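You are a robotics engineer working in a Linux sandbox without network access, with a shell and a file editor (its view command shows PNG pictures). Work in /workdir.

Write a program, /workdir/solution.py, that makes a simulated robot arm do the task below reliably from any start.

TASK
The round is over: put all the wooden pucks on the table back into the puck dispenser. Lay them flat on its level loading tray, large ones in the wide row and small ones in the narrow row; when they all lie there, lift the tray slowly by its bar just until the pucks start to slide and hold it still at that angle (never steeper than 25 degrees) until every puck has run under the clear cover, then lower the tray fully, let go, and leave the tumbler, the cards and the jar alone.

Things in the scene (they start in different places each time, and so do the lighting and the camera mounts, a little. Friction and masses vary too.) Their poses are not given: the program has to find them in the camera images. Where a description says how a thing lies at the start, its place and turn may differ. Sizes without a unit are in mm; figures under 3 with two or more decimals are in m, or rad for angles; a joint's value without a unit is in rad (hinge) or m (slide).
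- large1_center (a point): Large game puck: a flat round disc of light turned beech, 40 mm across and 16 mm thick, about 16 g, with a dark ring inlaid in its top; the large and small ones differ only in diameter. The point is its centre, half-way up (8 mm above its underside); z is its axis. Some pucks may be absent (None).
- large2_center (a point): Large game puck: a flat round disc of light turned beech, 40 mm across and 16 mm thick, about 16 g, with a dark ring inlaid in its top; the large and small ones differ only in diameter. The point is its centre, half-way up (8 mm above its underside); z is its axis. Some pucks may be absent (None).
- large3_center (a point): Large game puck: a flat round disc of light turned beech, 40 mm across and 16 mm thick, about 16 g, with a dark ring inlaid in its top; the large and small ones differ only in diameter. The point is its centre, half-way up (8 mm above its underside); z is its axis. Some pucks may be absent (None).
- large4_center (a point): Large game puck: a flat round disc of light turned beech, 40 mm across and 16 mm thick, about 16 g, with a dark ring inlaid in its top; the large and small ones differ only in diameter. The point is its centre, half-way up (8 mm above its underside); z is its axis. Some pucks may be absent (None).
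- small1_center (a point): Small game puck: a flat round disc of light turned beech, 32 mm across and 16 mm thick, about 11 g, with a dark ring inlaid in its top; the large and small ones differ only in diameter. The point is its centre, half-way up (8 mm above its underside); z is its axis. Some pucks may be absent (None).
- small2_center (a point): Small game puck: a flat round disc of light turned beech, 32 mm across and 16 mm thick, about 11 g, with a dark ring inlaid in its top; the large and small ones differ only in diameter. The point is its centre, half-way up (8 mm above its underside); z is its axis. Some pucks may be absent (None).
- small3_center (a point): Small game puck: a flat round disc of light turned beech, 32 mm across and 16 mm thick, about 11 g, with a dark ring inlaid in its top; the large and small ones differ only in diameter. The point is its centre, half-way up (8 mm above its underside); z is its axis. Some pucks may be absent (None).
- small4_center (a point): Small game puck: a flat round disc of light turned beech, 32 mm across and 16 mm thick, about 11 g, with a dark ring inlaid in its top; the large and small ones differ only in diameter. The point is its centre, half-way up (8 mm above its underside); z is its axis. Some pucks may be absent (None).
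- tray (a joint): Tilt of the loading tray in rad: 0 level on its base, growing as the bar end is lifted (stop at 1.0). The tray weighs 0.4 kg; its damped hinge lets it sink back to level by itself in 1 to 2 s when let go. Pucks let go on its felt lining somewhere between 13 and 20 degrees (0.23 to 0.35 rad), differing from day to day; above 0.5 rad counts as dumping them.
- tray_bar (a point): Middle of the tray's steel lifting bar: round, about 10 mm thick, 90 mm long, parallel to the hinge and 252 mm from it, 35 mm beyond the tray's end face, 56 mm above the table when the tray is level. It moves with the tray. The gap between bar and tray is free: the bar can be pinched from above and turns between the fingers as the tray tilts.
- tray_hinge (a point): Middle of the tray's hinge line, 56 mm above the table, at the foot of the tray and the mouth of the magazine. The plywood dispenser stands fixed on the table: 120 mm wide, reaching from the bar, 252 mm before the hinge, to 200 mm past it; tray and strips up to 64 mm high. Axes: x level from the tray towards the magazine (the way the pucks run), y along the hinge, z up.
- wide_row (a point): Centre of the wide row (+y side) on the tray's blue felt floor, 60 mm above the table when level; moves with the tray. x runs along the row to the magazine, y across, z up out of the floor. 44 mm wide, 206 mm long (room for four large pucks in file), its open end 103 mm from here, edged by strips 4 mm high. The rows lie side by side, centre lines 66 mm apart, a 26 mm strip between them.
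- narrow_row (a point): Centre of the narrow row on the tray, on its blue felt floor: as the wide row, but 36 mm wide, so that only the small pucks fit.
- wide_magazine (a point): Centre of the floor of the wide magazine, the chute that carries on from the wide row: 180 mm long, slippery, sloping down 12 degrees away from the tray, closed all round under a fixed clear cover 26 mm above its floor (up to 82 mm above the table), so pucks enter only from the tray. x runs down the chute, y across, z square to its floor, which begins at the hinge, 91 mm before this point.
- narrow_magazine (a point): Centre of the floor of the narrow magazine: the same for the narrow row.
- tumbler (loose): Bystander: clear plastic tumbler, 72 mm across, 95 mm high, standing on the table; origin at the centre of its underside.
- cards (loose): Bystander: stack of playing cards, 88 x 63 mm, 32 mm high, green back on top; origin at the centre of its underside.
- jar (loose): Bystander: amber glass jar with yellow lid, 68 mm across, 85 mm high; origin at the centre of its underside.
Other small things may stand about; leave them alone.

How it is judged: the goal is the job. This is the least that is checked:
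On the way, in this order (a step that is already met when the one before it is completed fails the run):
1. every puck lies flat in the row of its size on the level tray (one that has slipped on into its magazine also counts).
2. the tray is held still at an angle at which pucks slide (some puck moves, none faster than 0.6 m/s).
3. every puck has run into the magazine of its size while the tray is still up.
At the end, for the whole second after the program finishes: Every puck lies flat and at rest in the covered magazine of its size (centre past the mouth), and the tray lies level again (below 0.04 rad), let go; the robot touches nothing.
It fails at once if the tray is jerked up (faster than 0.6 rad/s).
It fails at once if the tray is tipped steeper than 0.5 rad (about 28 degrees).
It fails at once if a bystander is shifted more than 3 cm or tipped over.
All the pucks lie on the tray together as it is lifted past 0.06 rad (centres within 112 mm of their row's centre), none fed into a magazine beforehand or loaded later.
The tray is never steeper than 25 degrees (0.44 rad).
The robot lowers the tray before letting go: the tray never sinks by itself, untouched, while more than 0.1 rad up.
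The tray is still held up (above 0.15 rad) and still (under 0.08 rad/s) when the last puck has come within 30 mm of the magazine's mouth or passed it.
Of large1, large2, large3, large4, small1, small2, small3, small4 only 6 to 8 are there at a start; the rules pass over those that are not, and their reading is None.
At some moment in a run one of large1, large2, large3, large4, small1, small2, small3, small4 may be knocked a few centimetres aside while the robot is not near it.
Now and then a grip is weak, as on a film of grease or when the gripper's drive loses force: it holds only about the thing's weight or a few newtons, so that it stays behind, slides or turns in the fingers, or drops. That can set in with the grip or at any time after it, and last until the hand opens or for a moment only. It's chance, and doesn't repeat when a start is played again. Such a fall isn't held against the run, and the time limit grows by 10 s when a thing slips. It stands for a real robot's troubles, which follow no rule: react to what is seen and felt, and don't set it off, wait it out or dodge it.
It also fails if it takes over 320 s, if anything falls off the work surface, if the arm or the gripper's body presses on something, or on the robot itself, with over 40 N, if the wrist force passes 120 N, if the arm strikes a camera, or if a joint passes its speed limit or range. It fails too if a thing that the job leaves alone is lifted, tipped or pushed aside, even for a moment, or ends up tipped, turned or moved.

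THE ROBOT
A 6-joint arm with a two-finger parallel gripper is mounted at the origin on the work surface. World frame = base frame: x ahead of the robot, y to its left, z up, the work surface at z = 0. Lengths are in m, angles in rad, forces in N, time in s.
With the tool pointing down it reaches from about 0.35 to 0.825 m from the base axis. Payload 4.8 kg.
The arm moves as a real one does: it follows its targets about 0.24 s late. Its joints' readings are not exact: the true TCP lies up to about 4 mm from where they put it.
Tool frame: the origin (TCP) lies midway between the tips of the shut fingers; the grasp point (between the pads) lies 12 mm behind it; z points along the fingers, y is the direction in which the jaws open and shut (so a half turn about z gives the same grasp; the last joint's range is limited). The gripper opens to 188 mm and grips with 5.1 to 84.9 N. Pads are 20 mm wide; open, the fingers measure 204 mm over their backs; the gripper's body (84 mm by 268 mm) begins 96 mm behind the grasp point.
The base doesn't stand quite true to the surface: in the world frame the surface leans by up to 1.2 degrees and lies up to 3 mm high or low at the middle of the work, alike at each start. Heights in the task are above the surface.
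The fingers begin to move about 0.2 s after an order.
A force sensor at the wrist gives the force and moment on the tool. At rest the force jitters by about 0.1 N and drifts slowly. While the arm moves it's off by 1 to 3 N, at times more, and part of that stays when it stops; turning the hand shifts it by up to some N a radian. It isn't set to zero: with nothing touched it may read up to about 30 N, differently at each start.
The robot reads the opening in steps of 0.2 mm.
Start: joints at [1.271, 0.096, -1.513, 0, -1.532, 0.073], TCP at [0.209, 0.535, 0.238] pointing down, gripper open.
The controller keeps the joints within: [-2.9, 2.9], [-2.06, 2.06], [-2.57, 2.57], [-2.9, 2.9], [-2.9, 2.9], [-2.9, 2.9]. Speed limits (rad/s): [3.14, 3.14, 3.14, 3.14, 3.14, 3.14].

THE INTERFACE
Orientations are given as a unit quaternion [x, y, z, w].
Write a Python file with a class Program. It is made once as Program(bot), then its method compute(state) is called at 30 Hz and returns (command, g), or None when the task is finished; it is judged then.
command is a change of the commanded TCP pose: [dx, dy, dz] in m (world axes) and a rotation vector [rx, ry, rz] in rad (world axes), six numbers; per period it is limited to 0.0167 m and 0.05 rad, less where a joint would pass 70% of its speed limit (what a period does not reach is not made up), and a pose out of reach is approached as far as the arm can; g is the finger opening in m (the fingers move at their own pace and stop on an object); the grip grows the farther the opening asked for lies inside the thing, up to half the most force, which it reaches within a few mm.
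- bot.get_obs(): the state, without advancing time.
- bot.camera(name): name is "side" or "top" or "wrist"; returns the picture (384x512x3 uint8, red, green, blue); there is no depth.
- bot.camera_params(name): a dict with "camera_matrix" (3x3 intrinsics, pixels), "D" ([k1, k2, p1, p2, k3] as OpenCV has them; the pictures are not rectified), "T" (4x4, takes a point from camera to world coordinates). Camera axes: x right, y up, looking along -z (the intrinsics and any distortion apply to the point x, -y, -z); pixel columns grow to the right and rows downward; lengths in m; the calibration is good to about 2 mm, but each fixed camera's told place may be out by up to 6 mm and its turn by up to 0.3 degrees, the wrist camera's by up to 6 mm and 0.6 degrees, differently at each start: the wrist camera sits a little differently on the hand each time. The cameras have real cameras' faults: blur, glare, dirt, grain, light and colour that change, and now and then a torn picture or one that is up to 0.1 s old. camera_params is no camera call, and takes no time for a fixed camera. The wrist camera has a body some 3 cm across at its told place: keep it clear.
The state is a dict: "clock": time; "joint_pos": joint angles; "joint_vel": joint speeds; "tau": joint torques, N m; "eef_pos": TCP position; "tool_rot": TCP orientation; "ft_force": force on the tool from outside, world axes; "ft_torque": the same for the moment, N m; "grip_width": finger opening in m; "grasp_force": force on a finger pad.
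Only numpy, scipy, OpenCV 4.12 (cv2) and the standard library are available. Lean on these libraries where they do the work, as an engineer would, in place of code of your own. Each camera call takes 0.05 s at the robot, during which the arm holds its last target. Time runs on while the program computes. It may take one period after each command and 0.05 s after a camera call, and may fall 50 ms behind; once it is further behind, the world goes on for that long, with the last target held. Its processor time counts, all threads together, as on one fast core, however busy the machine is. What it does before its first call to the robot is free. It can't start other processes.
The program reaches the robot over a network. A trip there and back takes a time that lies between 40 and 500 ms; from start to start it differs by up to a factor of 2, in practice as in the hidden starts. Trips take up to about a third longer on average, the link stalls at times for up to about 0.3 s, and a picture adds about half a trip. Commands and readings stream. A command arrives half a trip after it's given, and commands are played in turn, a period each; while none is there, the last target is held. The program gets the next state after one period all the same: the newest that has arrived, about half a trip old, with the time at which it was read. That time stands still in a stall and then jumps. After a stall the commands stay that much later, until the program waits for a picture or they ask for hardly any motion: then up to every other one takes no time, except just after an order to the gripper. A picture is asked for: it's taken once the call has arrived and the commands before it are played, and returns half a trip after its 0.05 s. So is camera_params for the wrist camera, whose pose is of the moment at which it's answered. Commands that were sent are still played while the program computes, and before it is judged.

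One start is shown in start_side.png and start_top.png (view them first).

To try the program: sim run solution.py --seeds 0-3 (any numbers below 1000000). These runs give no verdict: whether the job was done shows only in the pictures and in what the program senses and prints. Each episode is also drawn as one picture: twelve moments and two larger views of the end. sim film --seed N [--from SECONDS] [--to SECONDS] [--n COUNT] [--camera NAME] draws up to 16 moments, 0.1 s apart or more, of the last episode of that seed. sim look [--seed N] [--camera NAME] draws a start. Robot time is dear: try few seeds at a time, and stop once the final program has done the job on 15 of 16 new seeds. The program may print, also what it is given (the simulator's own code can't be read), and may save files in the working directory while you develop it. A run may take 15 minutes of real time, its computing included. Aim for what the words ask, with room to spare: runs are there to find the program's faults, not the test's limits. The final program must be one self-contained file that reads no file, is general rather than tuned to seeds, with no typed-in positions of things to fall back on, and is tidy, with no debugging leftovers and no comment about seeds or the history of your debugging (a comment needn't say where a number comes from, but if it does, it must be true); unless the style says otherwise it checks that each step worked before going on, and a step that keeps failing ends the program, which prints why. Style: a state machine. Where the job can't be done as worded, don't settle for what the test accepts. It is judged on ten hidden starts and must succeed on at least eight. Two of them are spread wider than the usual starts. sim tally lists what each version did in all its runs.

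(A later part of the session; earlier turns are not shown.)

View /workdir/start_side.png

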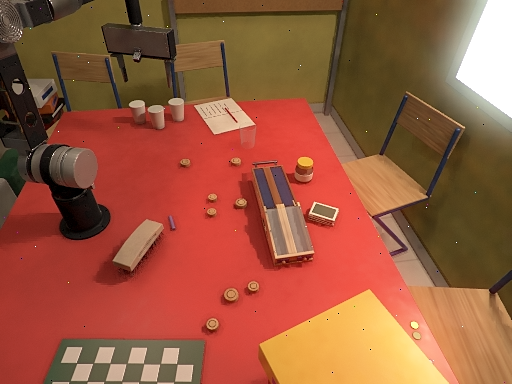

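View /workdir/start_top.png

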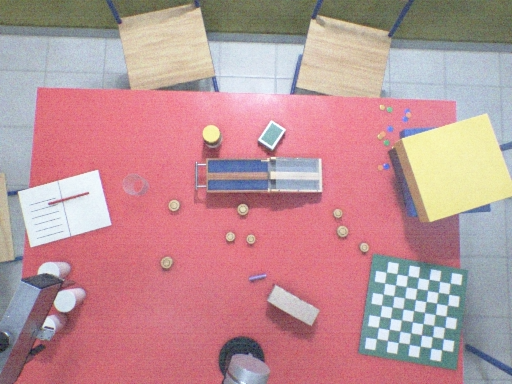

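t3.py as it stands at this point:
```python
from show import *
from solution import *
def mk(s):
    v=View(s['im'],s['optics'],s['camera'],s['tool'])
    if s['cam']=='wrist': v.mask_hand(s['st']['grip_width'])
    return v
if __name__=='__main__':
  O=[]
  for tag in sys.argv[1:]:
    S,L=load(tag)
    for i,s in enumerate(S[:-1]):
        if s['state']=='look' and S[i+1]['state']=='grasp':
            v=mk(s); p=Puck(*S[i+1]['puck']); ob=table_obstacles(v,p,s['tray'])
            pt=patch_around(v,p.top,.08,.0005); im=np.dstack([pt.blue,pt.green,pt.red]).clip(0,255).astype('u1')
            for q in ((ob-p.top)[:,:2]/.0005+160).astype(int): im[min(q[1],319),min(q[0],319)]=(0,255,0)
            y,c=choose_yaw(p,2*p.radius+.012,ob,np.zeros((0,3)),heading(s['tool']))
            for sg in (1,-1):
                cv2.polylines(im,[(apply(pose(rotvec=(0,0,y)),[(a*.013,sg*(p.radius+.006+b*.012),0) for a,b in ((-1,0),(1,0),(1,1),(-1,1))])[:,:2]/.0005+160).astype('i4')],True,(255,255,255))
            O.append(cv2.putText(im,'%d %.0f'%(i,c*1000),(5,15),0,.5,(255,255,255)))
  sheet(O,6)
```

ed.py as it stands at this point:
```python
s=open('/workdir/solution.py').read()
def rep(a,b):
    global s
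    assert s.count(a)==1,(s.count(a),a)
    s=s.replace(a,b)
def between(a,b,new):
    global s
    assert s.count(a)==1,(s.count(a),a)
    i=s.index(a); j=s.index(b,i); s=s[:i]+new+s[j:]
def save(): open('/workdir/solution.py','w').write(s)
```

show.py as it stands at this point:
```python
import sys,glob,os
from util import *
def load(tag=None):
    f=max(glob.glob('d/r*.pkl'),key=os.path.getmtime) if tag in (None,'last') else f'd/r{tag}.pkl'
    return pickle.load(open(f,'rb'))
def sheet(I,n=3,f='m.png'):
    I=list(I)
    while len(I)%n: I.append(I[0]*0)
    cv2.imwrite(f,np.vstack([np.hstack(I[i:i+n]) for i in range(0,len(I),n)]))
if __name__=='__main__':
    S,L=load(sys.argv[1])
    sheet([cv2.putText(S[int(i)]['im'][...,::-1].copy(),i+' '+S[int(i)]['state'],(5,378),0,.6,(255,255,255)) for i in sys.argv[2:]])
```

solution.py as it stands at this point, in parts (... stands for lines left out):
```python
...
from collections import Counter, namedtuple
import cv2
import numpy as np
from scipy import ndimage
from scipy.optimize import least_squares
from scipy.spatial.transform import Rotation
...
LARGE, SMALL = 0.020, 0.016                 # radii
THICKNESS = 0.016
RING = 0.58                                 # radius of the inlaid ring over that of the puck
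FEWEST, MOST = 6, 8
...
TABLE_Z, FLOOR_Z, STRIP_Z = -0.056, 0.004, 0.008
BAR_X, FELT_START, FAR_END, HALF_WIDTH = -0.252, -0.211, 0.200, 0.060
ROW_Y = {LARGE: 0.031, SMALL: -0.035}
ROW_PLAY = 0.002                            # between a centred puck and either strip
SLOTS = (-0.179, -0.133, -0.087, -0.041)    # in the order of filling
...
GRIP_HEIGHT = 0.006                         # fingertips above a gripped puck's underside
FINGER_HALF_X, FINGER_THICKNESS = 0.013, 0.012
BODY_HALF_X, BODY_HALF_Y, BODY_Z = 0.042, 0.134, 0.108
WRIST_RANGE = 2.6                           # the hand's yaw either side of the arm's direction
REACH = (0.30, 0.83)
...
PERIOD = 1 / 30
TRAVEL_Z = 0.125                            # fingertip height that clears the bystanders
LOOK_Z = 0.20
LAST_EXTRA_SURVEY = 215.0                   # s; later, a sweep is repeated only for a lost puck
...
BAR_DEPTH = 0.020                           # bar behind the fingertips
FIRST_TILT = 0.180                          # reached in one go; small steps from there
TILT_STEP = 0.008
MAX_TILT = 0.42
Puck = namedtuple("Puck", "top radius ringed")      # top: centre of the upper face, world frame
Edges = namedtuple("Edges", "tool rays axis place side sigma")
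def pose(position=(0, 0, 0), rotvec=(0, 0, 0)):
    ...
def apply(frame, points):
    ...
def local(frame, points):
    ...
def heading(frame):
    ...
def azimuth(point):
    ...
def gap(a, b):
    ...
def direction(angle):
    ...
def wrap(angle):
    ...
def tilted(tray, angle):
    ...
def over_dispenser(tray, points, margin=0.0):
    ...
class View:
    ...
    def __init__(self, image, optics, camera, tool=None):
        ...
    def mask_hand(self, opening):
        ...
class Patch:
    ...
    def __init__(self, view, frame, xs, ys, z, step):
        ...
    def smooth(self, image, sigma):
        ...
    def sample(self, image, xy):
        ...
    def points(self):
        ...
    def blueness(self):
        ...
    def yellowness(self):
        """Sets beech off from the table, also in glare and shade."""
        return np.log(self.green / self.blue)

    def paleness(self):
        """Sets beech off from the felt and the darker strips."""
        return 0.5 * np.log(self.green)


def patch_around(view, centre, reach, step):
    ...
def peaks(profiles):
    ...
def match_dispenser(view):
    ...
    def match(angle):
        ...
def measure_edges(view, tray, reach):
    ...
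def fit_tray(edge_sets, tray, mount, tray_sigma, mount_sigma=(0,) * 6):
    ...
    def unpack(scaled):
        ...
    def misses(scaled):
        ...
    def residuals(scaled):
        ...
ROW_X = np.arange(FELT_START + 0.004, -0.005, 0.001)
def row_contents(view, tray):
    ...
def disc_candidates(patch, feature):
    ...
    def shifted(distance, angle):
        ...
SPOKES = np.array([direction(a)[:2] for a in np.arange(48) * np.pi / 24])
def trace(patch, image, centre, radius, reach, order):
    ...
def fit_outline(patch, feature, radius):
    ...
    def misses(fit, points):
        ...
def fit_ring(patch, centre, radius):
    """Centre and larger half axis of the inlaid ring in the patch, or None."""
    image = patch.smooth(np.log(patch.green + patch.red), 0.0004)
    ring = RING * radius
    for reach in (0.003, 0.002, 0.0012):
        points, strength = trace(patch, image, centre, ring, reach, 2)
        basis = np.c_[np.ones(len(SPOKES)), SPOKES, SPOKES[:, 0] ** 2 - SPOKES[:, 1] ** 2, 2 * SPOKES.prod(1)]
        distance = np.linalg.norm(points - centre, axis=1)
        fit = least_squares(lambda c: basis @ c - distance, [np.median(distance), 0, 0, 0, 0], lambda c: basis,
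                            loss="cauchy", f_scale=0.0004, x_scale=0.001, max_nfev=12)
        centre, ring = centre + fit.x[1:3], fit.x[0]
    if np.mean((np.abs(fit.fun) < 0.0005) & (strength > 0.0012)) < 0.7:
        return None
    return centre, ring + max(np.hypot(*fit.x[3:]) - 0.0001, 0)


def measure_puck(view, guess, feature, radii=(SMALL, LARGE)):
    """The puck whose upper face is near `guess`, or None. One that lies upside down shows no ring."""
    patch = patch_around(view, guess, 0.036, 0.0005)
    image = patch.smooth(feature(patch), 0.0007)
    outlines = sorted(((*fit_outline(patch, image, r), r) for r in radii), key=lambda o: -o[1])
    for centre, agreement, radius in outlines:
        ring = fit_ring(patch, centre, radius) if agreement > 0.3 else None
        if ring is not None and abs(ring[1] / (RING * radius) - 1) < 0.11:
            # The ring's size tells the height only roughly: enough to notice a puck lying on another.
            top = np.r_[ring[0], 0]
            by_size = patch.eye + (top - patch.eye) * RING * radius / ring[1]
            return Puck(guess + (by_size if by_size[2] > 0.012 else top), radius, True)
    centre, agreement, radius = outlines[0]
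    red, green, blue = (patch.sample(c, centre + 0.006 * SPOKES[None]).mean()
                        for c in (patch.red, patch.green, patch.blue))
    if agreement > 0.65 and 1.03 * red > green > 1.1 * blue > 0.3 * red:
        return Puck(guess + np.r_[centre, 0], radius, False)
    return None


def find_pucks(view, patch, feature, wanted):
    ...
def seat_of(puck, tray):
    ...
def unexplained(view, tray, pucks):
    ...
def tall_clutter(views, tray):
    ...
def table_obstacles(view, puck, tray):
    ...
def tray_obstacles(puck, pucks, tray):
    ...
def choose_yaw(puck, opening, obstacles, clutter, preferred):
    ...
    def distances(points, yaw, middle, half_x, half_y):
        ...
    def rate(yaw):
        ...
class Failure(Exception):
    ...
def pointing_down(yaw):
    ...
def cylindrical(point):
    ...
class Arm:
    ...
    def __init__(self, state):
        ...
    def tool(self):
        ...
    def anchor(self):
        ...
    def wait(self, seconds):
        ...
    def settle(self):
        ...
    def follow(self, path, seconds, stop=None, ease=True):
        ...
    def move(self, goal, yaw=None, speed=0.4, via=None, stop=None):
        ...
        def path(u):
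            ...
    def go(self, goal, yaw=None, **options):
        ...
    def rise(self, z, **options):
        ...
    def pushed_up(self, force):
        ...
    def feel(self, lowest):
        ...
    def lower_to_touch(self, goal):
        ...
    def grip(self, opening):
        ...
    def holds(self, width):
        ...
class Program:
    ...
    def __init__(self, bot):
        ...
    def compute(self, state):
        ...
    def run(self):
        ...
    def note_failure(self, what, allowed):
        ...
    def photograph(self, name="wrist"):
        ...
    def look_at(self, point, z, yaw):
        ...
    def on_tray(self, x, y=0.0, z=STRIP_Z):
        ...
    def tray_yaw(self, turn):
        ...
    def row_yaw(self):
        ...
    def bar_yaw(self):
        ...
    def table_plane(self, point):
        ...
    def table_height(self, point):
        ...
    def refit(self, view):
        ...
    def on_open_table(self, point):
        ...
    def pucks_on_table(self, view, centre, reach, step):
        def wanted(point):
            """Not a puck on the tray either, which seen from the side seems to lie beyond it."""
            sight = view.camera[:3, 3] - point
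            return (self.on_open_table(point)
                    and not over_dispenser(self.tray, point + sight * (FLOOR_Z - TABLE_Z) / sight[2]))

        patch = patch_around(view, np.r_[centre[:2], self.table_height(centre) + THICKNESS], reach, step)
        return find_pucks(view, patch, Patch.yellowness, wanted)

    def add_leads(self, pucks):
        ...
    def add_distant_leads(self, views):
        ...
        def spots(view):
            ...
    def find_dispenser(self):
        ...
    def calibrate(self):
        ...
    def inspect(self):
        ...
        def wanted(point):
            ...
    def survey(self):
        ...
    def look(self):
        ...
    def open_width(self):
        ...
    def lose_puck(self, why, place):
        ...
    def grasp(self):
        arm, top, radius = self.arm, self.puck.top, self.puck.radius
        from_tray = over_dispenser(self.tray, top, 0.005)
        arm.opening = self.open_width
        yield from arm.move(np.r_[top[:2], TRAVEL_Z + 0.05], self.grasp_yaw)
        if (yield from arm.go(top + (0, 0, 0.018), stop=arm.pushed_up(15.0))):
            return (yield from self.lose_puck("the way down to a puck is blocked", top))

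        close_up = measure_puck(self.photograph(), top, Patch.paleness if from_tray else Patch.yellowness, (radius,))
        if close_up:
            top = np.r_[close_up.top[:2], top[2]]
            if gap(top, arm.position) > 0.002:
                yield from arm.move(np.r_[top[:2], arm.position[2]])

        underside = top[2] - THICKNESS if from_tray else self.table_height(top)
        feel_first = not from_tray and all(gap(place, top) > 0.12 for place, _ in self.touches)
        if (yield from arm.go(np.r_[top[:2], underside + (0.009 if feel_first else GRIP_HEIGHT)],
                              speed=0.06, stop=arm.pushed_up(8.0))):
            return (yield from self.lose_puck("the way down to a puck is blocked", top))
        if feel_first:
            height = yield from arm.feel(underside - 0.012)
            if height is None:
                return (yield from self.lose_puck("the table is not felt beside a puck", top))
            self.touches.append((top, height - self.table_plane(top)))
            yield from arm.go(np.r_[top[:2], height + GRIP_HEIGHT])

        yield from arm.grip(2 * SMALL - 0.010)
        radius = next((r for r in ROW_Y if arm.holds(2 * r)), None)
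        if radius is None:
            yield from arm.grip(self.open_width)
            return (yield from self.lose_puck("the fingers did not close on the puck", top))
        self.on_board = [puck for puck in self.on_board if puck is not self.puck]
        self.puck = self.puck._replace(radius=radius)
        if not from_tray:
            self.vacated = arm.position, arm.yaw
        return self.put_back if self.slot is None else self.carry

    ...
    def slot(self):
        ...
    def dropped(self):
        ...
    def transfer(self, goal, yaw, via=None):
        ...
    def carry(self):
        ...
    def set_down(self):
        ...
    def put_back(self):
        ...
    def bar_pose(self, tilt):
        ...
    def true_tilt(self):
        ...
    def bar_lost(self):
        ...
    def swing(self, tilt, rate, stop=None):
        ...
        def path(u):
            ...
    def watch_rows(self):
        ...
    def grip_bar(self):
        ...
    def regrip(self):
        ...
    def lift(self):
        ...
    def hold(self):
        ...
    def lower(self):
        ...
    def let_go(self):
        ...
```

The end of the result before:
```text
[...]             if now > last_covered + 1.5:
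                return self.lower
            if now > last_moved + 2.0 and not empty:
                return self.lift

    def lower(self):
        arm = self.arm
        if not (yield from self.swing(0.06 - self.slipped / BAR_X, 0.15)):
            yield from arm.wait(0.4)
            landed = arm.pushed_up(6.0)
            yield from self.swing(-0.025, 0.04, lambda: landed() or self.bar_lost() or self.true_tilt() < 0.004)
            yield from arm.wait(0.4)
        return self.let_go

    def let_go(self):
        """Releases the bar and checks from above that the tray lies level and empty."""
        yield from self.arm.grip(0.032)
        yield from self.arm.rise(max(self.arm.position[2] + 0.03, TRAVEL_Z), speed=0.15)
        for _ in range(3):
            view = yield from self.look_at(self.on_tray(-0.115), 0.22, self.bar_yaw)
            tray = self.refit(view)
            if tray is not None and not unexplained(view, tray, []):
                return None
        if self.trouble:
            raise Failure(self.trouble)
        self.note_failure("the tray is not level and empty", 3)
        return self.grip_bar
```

```bash
cd /workdir; awk '($1>18 && $1<52) || ($1>118 && $1<147)' d/r221444515.txt | cut -c1-150; python3 -c "
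from t3 import *
S,L=load('221444515'); print(len(S))
k=[i for i,s in enumerate(S) if s['state']=='inspect']
sheet([cv2.putText(cv2.resize(S[i]['im'][:300,130:400,::-1],None,fx=2,fy=2,interpolation=cv2.INTER_CUBIC),str(i)+S[i]['state'],(5,20),0,.7,(255,255,255)) for i in (k[1]-1,k[1],k[-9]-1,k[-9],k[-8],k[-7])])"
```

View /workdir/m.png

```text
19.9   refit [ 0.12 -0.03 -0.  ] shot 6
19.9 look leads 8 seated 0
21.7   yaw [1.588 0.025] pref 1.58 3
21.7 grasp leads 7 seated 0
23.9   close (array([ 0.51,  0.18, 18.29]), True)
26.8   feel 8.29
28.5   yaw 1.59 Puck(top=array([ 0.4374, -0.0258,  0.0232]), radius=0.02, ringed=True) w 0.038824000000000004 z 0.009634019506971863 [np.float64(-3.7)
28.5 carry leads 7 seated 0
31.6 set_down leads 7 seated 0
31.8   refit [-0.06  0.3   0.  ] shot 9
31.8   close (array([ -1.27,   0.09, -10.24]), True)
34.1   feel 5.09
35.3 inspect leads 7 seated 0
37.1   refit [ 0.1  -0.01 -0.  ] shot 10
37.1     seat 0.02 True x -124.8 dy 1.54 z 20.0 False
37.1 FAIL a puck lies badly on the tray
37.1   yaw [1.592 0.025] pref 1.58 30
37.1 grasp leads 7 seated 0
39.0   close (array([ 0.06, -0.02, 18.44]), True)
40.9   yaw 1.59 Puck(top=array([0.6938, 0.0222, 0.0788]), radius=0.02, ringed=True) w 0.039035 z 0.06914209114736025 [np.float64(-3.7)]
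40.9 carry leads 7 seated 0
42.7 set_down leads 7 seated 0
42.8   refit [-0.22  0.3  -0.  ] shot 12
42.8   close (array([ -0.06,   0.11, -10.26]), True)
45.3   feel 4.35
46.5 inspect leads 7 seated 0
48.2   refit [0.02 0.03 0.  ] shot 13
48.2     seat 0.02 True x -179.2 dy -0.09 z 20.0 True
48.2 look leads 7 seated 1
50.1   yaw [1.605 0.025] pref 1.58 0
50.1 grasp leads 6 seated 1
119.1   refit [ 0.14  0.07 -0.  ] shot 29
119.1     seat 0.02 True x -86.0 dy 0.05 z 20.0 True
119.1     seat 0.02 True x -132.3 dy -0.03 z 20.0 True
119.1     seat 0.02 True x -179.2 dy -0.08 z 20.0 True
119.1     seat 0.016 True x -132.3 dy -0.23 z 20.0 True
119.1     seat 0.016 True x -178.7 dy -0.17 z 20.0 True
119.1 look leads 3 seated 5
123.1 FAIL no puck lies where one was expected
123.1 look leads 2 seated 5
126.7   yaw [1.574 0.025] pref 1.53 0
126.7 grasp leads 1 seated 5
128.9   close (array([ 0.93,  0.16, 18.32]), True)
131.7   feel 8.98
133.3   yaw 1.57 Puck(top=array([ 0.3128, -0.301 ,  0.0264]), radius=0.016, ringed=False) w 0.030806 z 0.013627062183448875 [np.float64(-3.7), np.floa
133.3 carry leads 1 seated 5
137.7 set_down leads 1 seated 5
137.9   refit [0.24 0.01 0.  ] shot 34
137.9   close (array([ -0.93,   0.13, -10.17]), True)
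138.1   refit [0.34 0.03 0.  ] shot 35
138.1   close (array([ -0.91,   0.13, -10.26]), True)
138.3   refit [ 0.38  0.02 -0.  ] shot 36
138.3   close (array([ -0.89,   0.13, -10.3 ]), True)
140.7   feel 3.72
141.9 inspect leads 1 seated 5
143.3   refit [ 0.13 -0.   -0.  ] shot 37
143.3     seat 0.02 True x -86.0 dy 0.02 z 20.0 True
143.3     seat 0.02 True x -132.3 dy -0.02 z 20.0 True
143.3     seat 0.02 True x -179.1 dy -0.09 z 20.0 True
143.3     seat 0.016 True x -132.2 dy -0.18 z 20.0 True
143.3     seat 0.016 True x -178.7 dy -0.16 z 20.0 True
144.6   refit [0.12 0.02 0.  ] shot 38
144.6     seat 0.02 True x -86.0 dy -0.01 z 20.0 True
144.6     seat 0.02 True x -132.3 dy -0.06 z 20.0 True
144.6     seat 0.02 True x -179.2 dy -0.12 z 20.0 True
144.6     seat 0.016 True x -132.3 dy -0.18 z 20.0 True
144.6     seat 0.016 True x -178.7 dy -0.14 z 20.0 True
146.0   refit [ 0.14  0.04 -0.  ] shot 39
146.0     seat 0.02 True x -86.1 dy -0.01 z 20.0 True
146.0     seat 0.02 True x -132.4 dy -0.03 z 20.0 True
146.0     seat 0.02 True x -179.2 dy -0.07 z 20.0 True
146.0     seat 0.016 True x -132.4 dy -0.24 z 20.0 True
146.0     seat 0.016 True x -178.8 dy -0.20 z 20.0 True
146.0 FAIL something on the tray is not recognised
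146.0 inspect leads 1 seated 5
46
```

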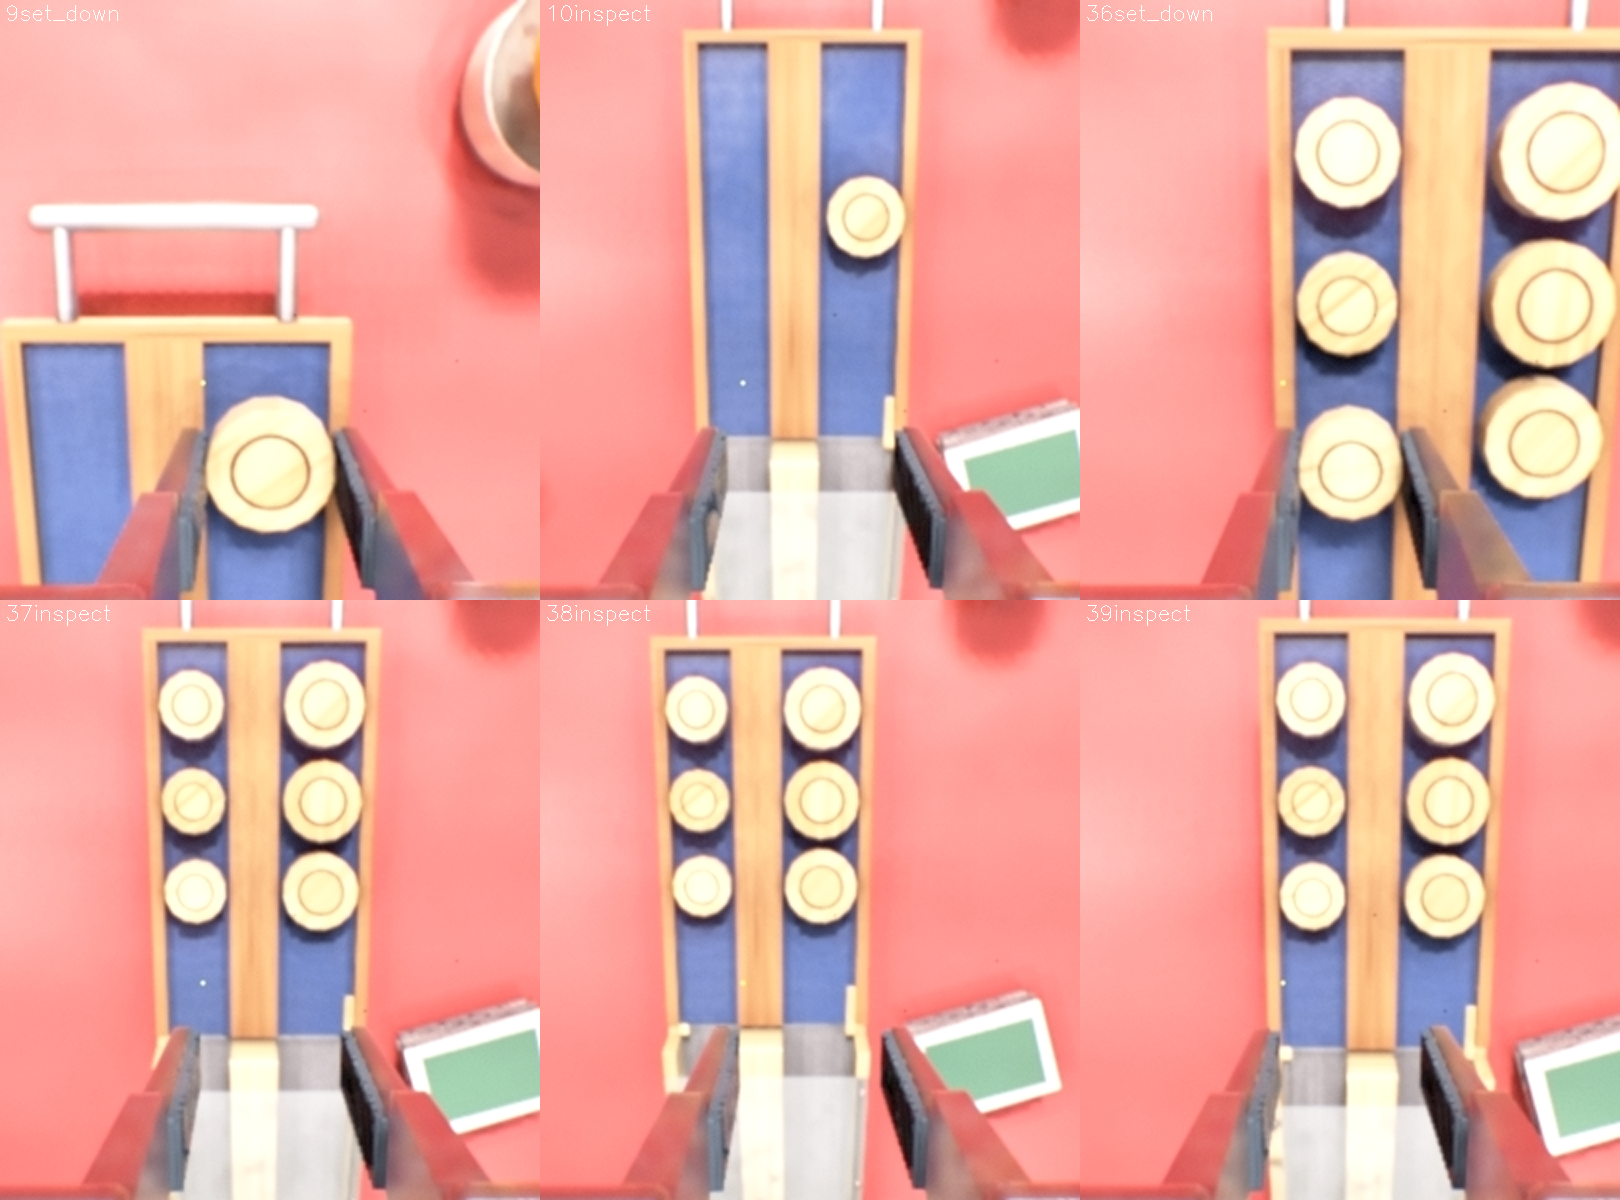

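```bash
cd /workdir; cp solution.py old_solution.py; python3 - <<'E'
from ed import *
rep("    image = patch.smooth(np.log(patch.green + patch.red), 0.0004)\n","    image = patch.smooth(np.log(patch.green + patch.blue), 0.0004)      # red is the first to saturate\n")
rep("if agreement > 0.65 and 1.03 * red > green > 1.1 * blue > 0.3 * red:","if agreement > 0.65 and 1.05 * red > green > 0.25 * red and (green > 1.08 * blue or green > 250):")
rep('''        """Sets beech off from the table, also in glare and shade."""
        return np.log(self.green / self.blue)
''','''        return np.log(self.green / self.blue)

    def woodiness(self):
        """Sets beech off from the red table, also in glare and shade and when it is bleached white."""
        return self.yellowness() + 0.3 * np.log(np.minimum(self.green / self.red, 1.0))
''')
rep("Patch.yellowness, wanted)","Patch.woodiness, wanted)")
rep("else Patch.yellowness","else Patch.woodiness")
rep("return 0.5 * np.log(self.green)","return 0.5 * np.log(self.green) + 0.3 * np.log(np.maximum(self.blue, 150))")
rep('"""Sets beech off from the felt and the darker strips."""','"""Sets beech off from the felt and the darker strips; blue tells them apart when green saturates."""')
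save()
E
cat > t8.py <<'E'
from show import *
import solution as N, old_solution as O, collections
from multiprocessing import Pool
def det(M,s,im):
    v=M.View(im,s['optics'],s['camera'],s['tool']); v.mask_hand(s['st']['grip_width'])
    P=M.Program(None); P.tray=s['tray']
    if s['state']=='inspect':
        pt=M.Patch(v,P.tray,(M.BAR_X-.03,.03),(-.1,.1),.02,.0015)
        r=M.find_pucks(v,pt,M.Patch.paleness,lambda q:M.over_dispenser(P.tray,q,.005) and M.local(P.tray,q)[0]<.005)
        return r,M.unexplained(v,P.tray,r),P.refit(v) is None
    c=v.tool[:3,3]+.06*v.tool[:3,0]
    return P.pucks_on_table(v,c,*((.16,.002) if s['state']=='look' else (.36,.0025))),0,0
def one(f):
    S,L=pickle.load(open(f,'rb')); C=collections.Counter(); X=[]; rng=np.random.default_rng(0)
    for i,s in enumerate(S):
        if s['cam']!='wrist' or s['state'] not in('look','inspect','survey'): continue
        st=s['state']; A=det(O,s,s['im'])[0]; im=s['im'].astype('f4')
        lvl=np.median(im[:220,:,1])
        for name,im2 in (('plain',im),('bright',im*max(1,175/lvl)),('dark',im*30/lvl+rng.normal(0,2.5,im.shape))):
            if name!='plain' and i%2: continue
            for mn,M in (('old',O),('new',N)):
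                B,un,rf=det(M,s,im2.clip(0,255).astype('u1')); k=(st,name,mn); C[k,'unexpl']+=int(un); C[k,'norefit']+=int(rf)
                for a in A:
                    if st=='look' and N.gap(a.top,s['tool'][:3,3]+.06*s['tool'][:3,0])>.04: continue
                    m=[b for b in B if N.gap(a.top,b.top)<.01]
                    C[k,'miss' if not m else 'size' if m[0].radius!=a.radius else 'off' if N.gap(a.top,m[0].top)>.0015 else 'ok' if m[0].ringed==a.ringed else 'okring?']+=1
                for b in B:
                    if all(N.gap(a.top,b.top)>.01 for a in A):
                        C[k,'extra']+=1
                        if mn=='new':
                            p=N.patch_around(N.View(im2.clip(0,255).astype('u1'),s['optics'],s['camera']),b.top,.04,.0007)
                            X.append(cv2.putText(np.dstack([p.blue,p.green,p.red]).clip(0,255).astype('u1'),'%s %d %s%s %d %d'%(f[-8:-4],i,st[0],name[0],b.radius*1000,b.ringed),(2,10),0,.33,(0,255,0)))
    return C,X
if __name__=='__main__':
    R=Pool(4).map(one,sorted(glob.glob('d/r*.pkl'))[1:],1)
    C=sum((r[0] for r in R),collections.Counter())
    for k in sorted({k for k,_ in C}): print(k,{b:n for (a,b),n in sorted(C.items()) if a==k})
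    sheet([i for r in R for i in r[1]][:140],14)
E
time OMP_NUM_THREADS=1 python3 t8.py
```

View /workdir/m.png

```text
multiprocessing.pool.RemoteTraceback: 
"""
Traceback (most recent call last):
  File "/workdir/t8.py", line 17, in one
    st=s['state']; A=det(O,s,s['im'])[0]; im=s['im'].astype('f4')
                     ~~~^^^^^^^^^^^^^
  File "/workdir/t8.py", line 10, in det
    return r,M.unexplained(v,P.tray,r),P.refit(v) is None
                                       ~~~~~~~^^^
  File "/workdir/old_solution.py", line 695, in refit
    tray, _, agreeing = fit_tray([edges], self.tray, self.mount, (0.001, 0.001, 0, 0, 0, 0.002))
                        ~~~~~~~~^^^^^^^^^^^^^^^^^^^^^^^^^^^^^^^^^^^^^^^^^^^^^^^^^^^^^^^^^^^^^^^^
  File "/workdir/old_solution.py", line 266, in fit_tray
    solution = least_squares(residuals, np.zeros(free.sum()), max_nfev=25, xtol=1e-4, ftol=1e-4).x
               ~~~~~~~~~~~~~^^^^^^^^^^^^^^^^^^^^^^^^^^^^^^^^^^^^^^^^^^^^^^^^^^^^^^^^^^^^^^^^^^^^
  File "/workdir/old_solution.py", line 264, in residuals
    return np.concatenate([np.arcsinh(m) for m in misses(scaled)] + [scaled])
                                                  ~~~~~~^^^^^^^^
  File "/workdir/old_solution.py", line 253, in misses
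    new_tray, new_mount, swell = unpack(scaled)
                                 ~~~~~~^^^^^^^^
  File "/workdir/old_solution.py", line 250, in unpack
    return tray @ pose(change[:3], change[3:6]), mount @ pose(change[6:9], change[9:12]), change[12]
                                                 ~~~~~~^~~~~~~~~~~~~~~~~~~~~~~~~~~~~~~~~
ValueError: matmul: Input operand 0 does not have enough dimensions (has 0, gufunc core with signature (n?,k),(k,m?)->(n?,m?) requires 1)
"""

The above exception was the direct cause of the following exception:

Traceback (most recent call last):
  File "/workdir/t8.py", line 35, in <module>
    R=Pool(4).map(one,sorted(glob.glob('d/r*.pkl'))[1:],1)
ValueError: matmul: Input operand 0 does not have enough dimensions (has 0, gufunc core with signature (n?,k),(k,m?)->(n?,m?) requires 1)

real	0m3.061s
user	0m4.339s
sys	0m1.031s
```

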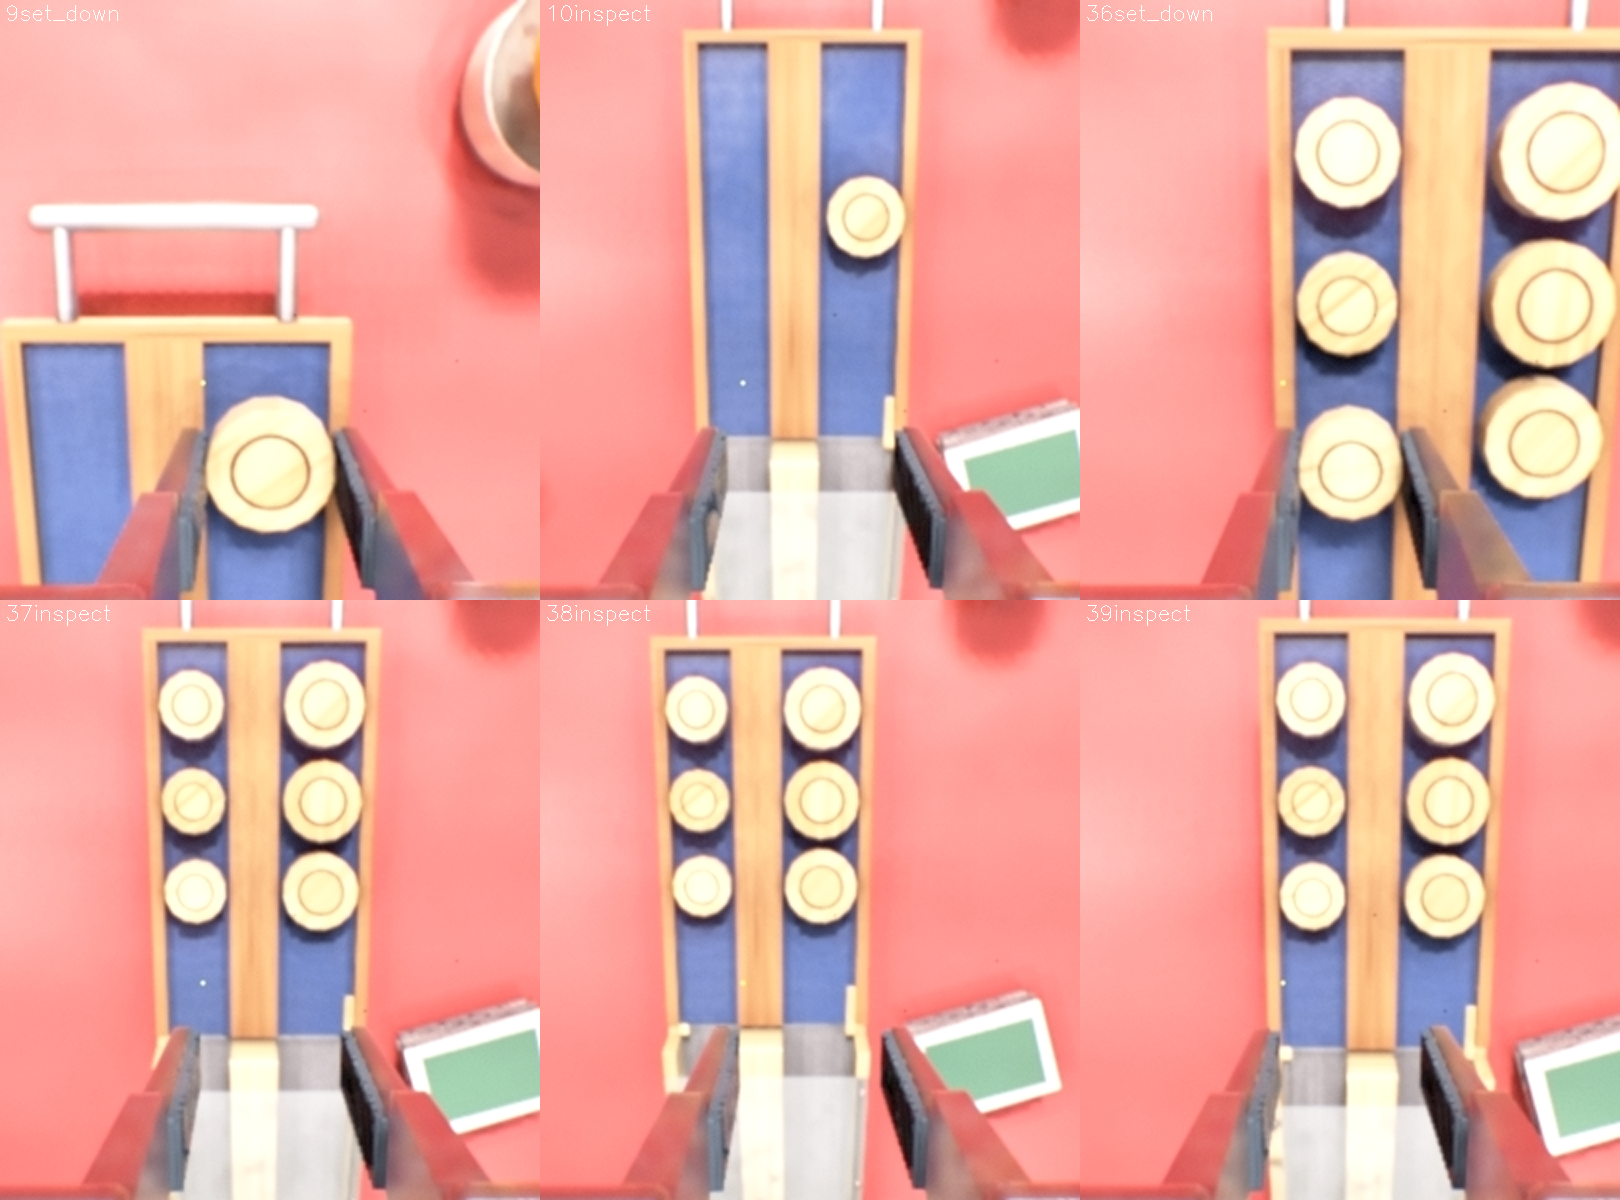

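```bash
cd /workdir; sed -i "s/P.tray=s\['tray'\]$/P.tray=s['tray']; P.mount=s['mount']/" t8.py; time OMP_NUM_THREADS=1 python3 t8.py
```

View /workdir/m.png

```text
('inspect', 'bright', 'new') {'extra': 5, 'ok': 288, 'okring?': 1}
('inspect', 'bright', 'old') {'miss': 165, 'ok': 63, 'okring?': 61, 'unexpl': 36}
('inspect', 'dark', 'new') {'extra': 4, 'off': 1, 'ok': 288, 'unexpl': 1}
('inspect', 'dark', 'old') {'miss': 2, 'off': 1, 'ok': 286, 'unexpl': 3}
('inspect', 'plain', 'new') {'extra': 9, 'ok': 665, 'unexpl': 2}
('inspect', 'plain', 'old') {'ok': 665, 'unexpl': 11}
('look', 'bright', 'new') {'extra': 1, 'miss': 8, 'ok': 58, 'okring?': 3}
('look', 'bright', 'old') {'miss': 57, 'ok': 5, 'okring?': 7}
('look', 'dark', 'new') {'extra': 9, 'miss': 1, 'ok': 67, 'okring?': 1}
('look', 'dark', 'old') {'extra': 3, 'miss': 6, 'ok': 63}
('look', 'plain', 'new') {'extra': 17, 'ok': 150, 'okring?': 1}
('look', 'plain', 'old') {'ok': 151}
('survey', 'bright', 'new') {'extra': 1, 'miss': 5, 'off': 3, 'ok': 9, 'okring?': 1}
('survey', 'bright', 'old') {'extra': 1, 'miss': 16, 'off': 1, 'size': 1}
('survey', 'dark', 'new') {'extra': 6, 'miss': 5, 'off': 2, 'ok': 9, 'okring?': 1, 'size': 1}
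('survey', 'dark', 'old') {'extra': 2, 'miss': 11, 'off': 1, 'ok': 6}
('survey', 'plain', 'new') {'extra': 7, 'miss': 1, 'ok': 33}
('survey', 'plain', 'old') {'ok': 34}

real	1m21.191s
user	4m49.874s
sys	0m5.288s
```

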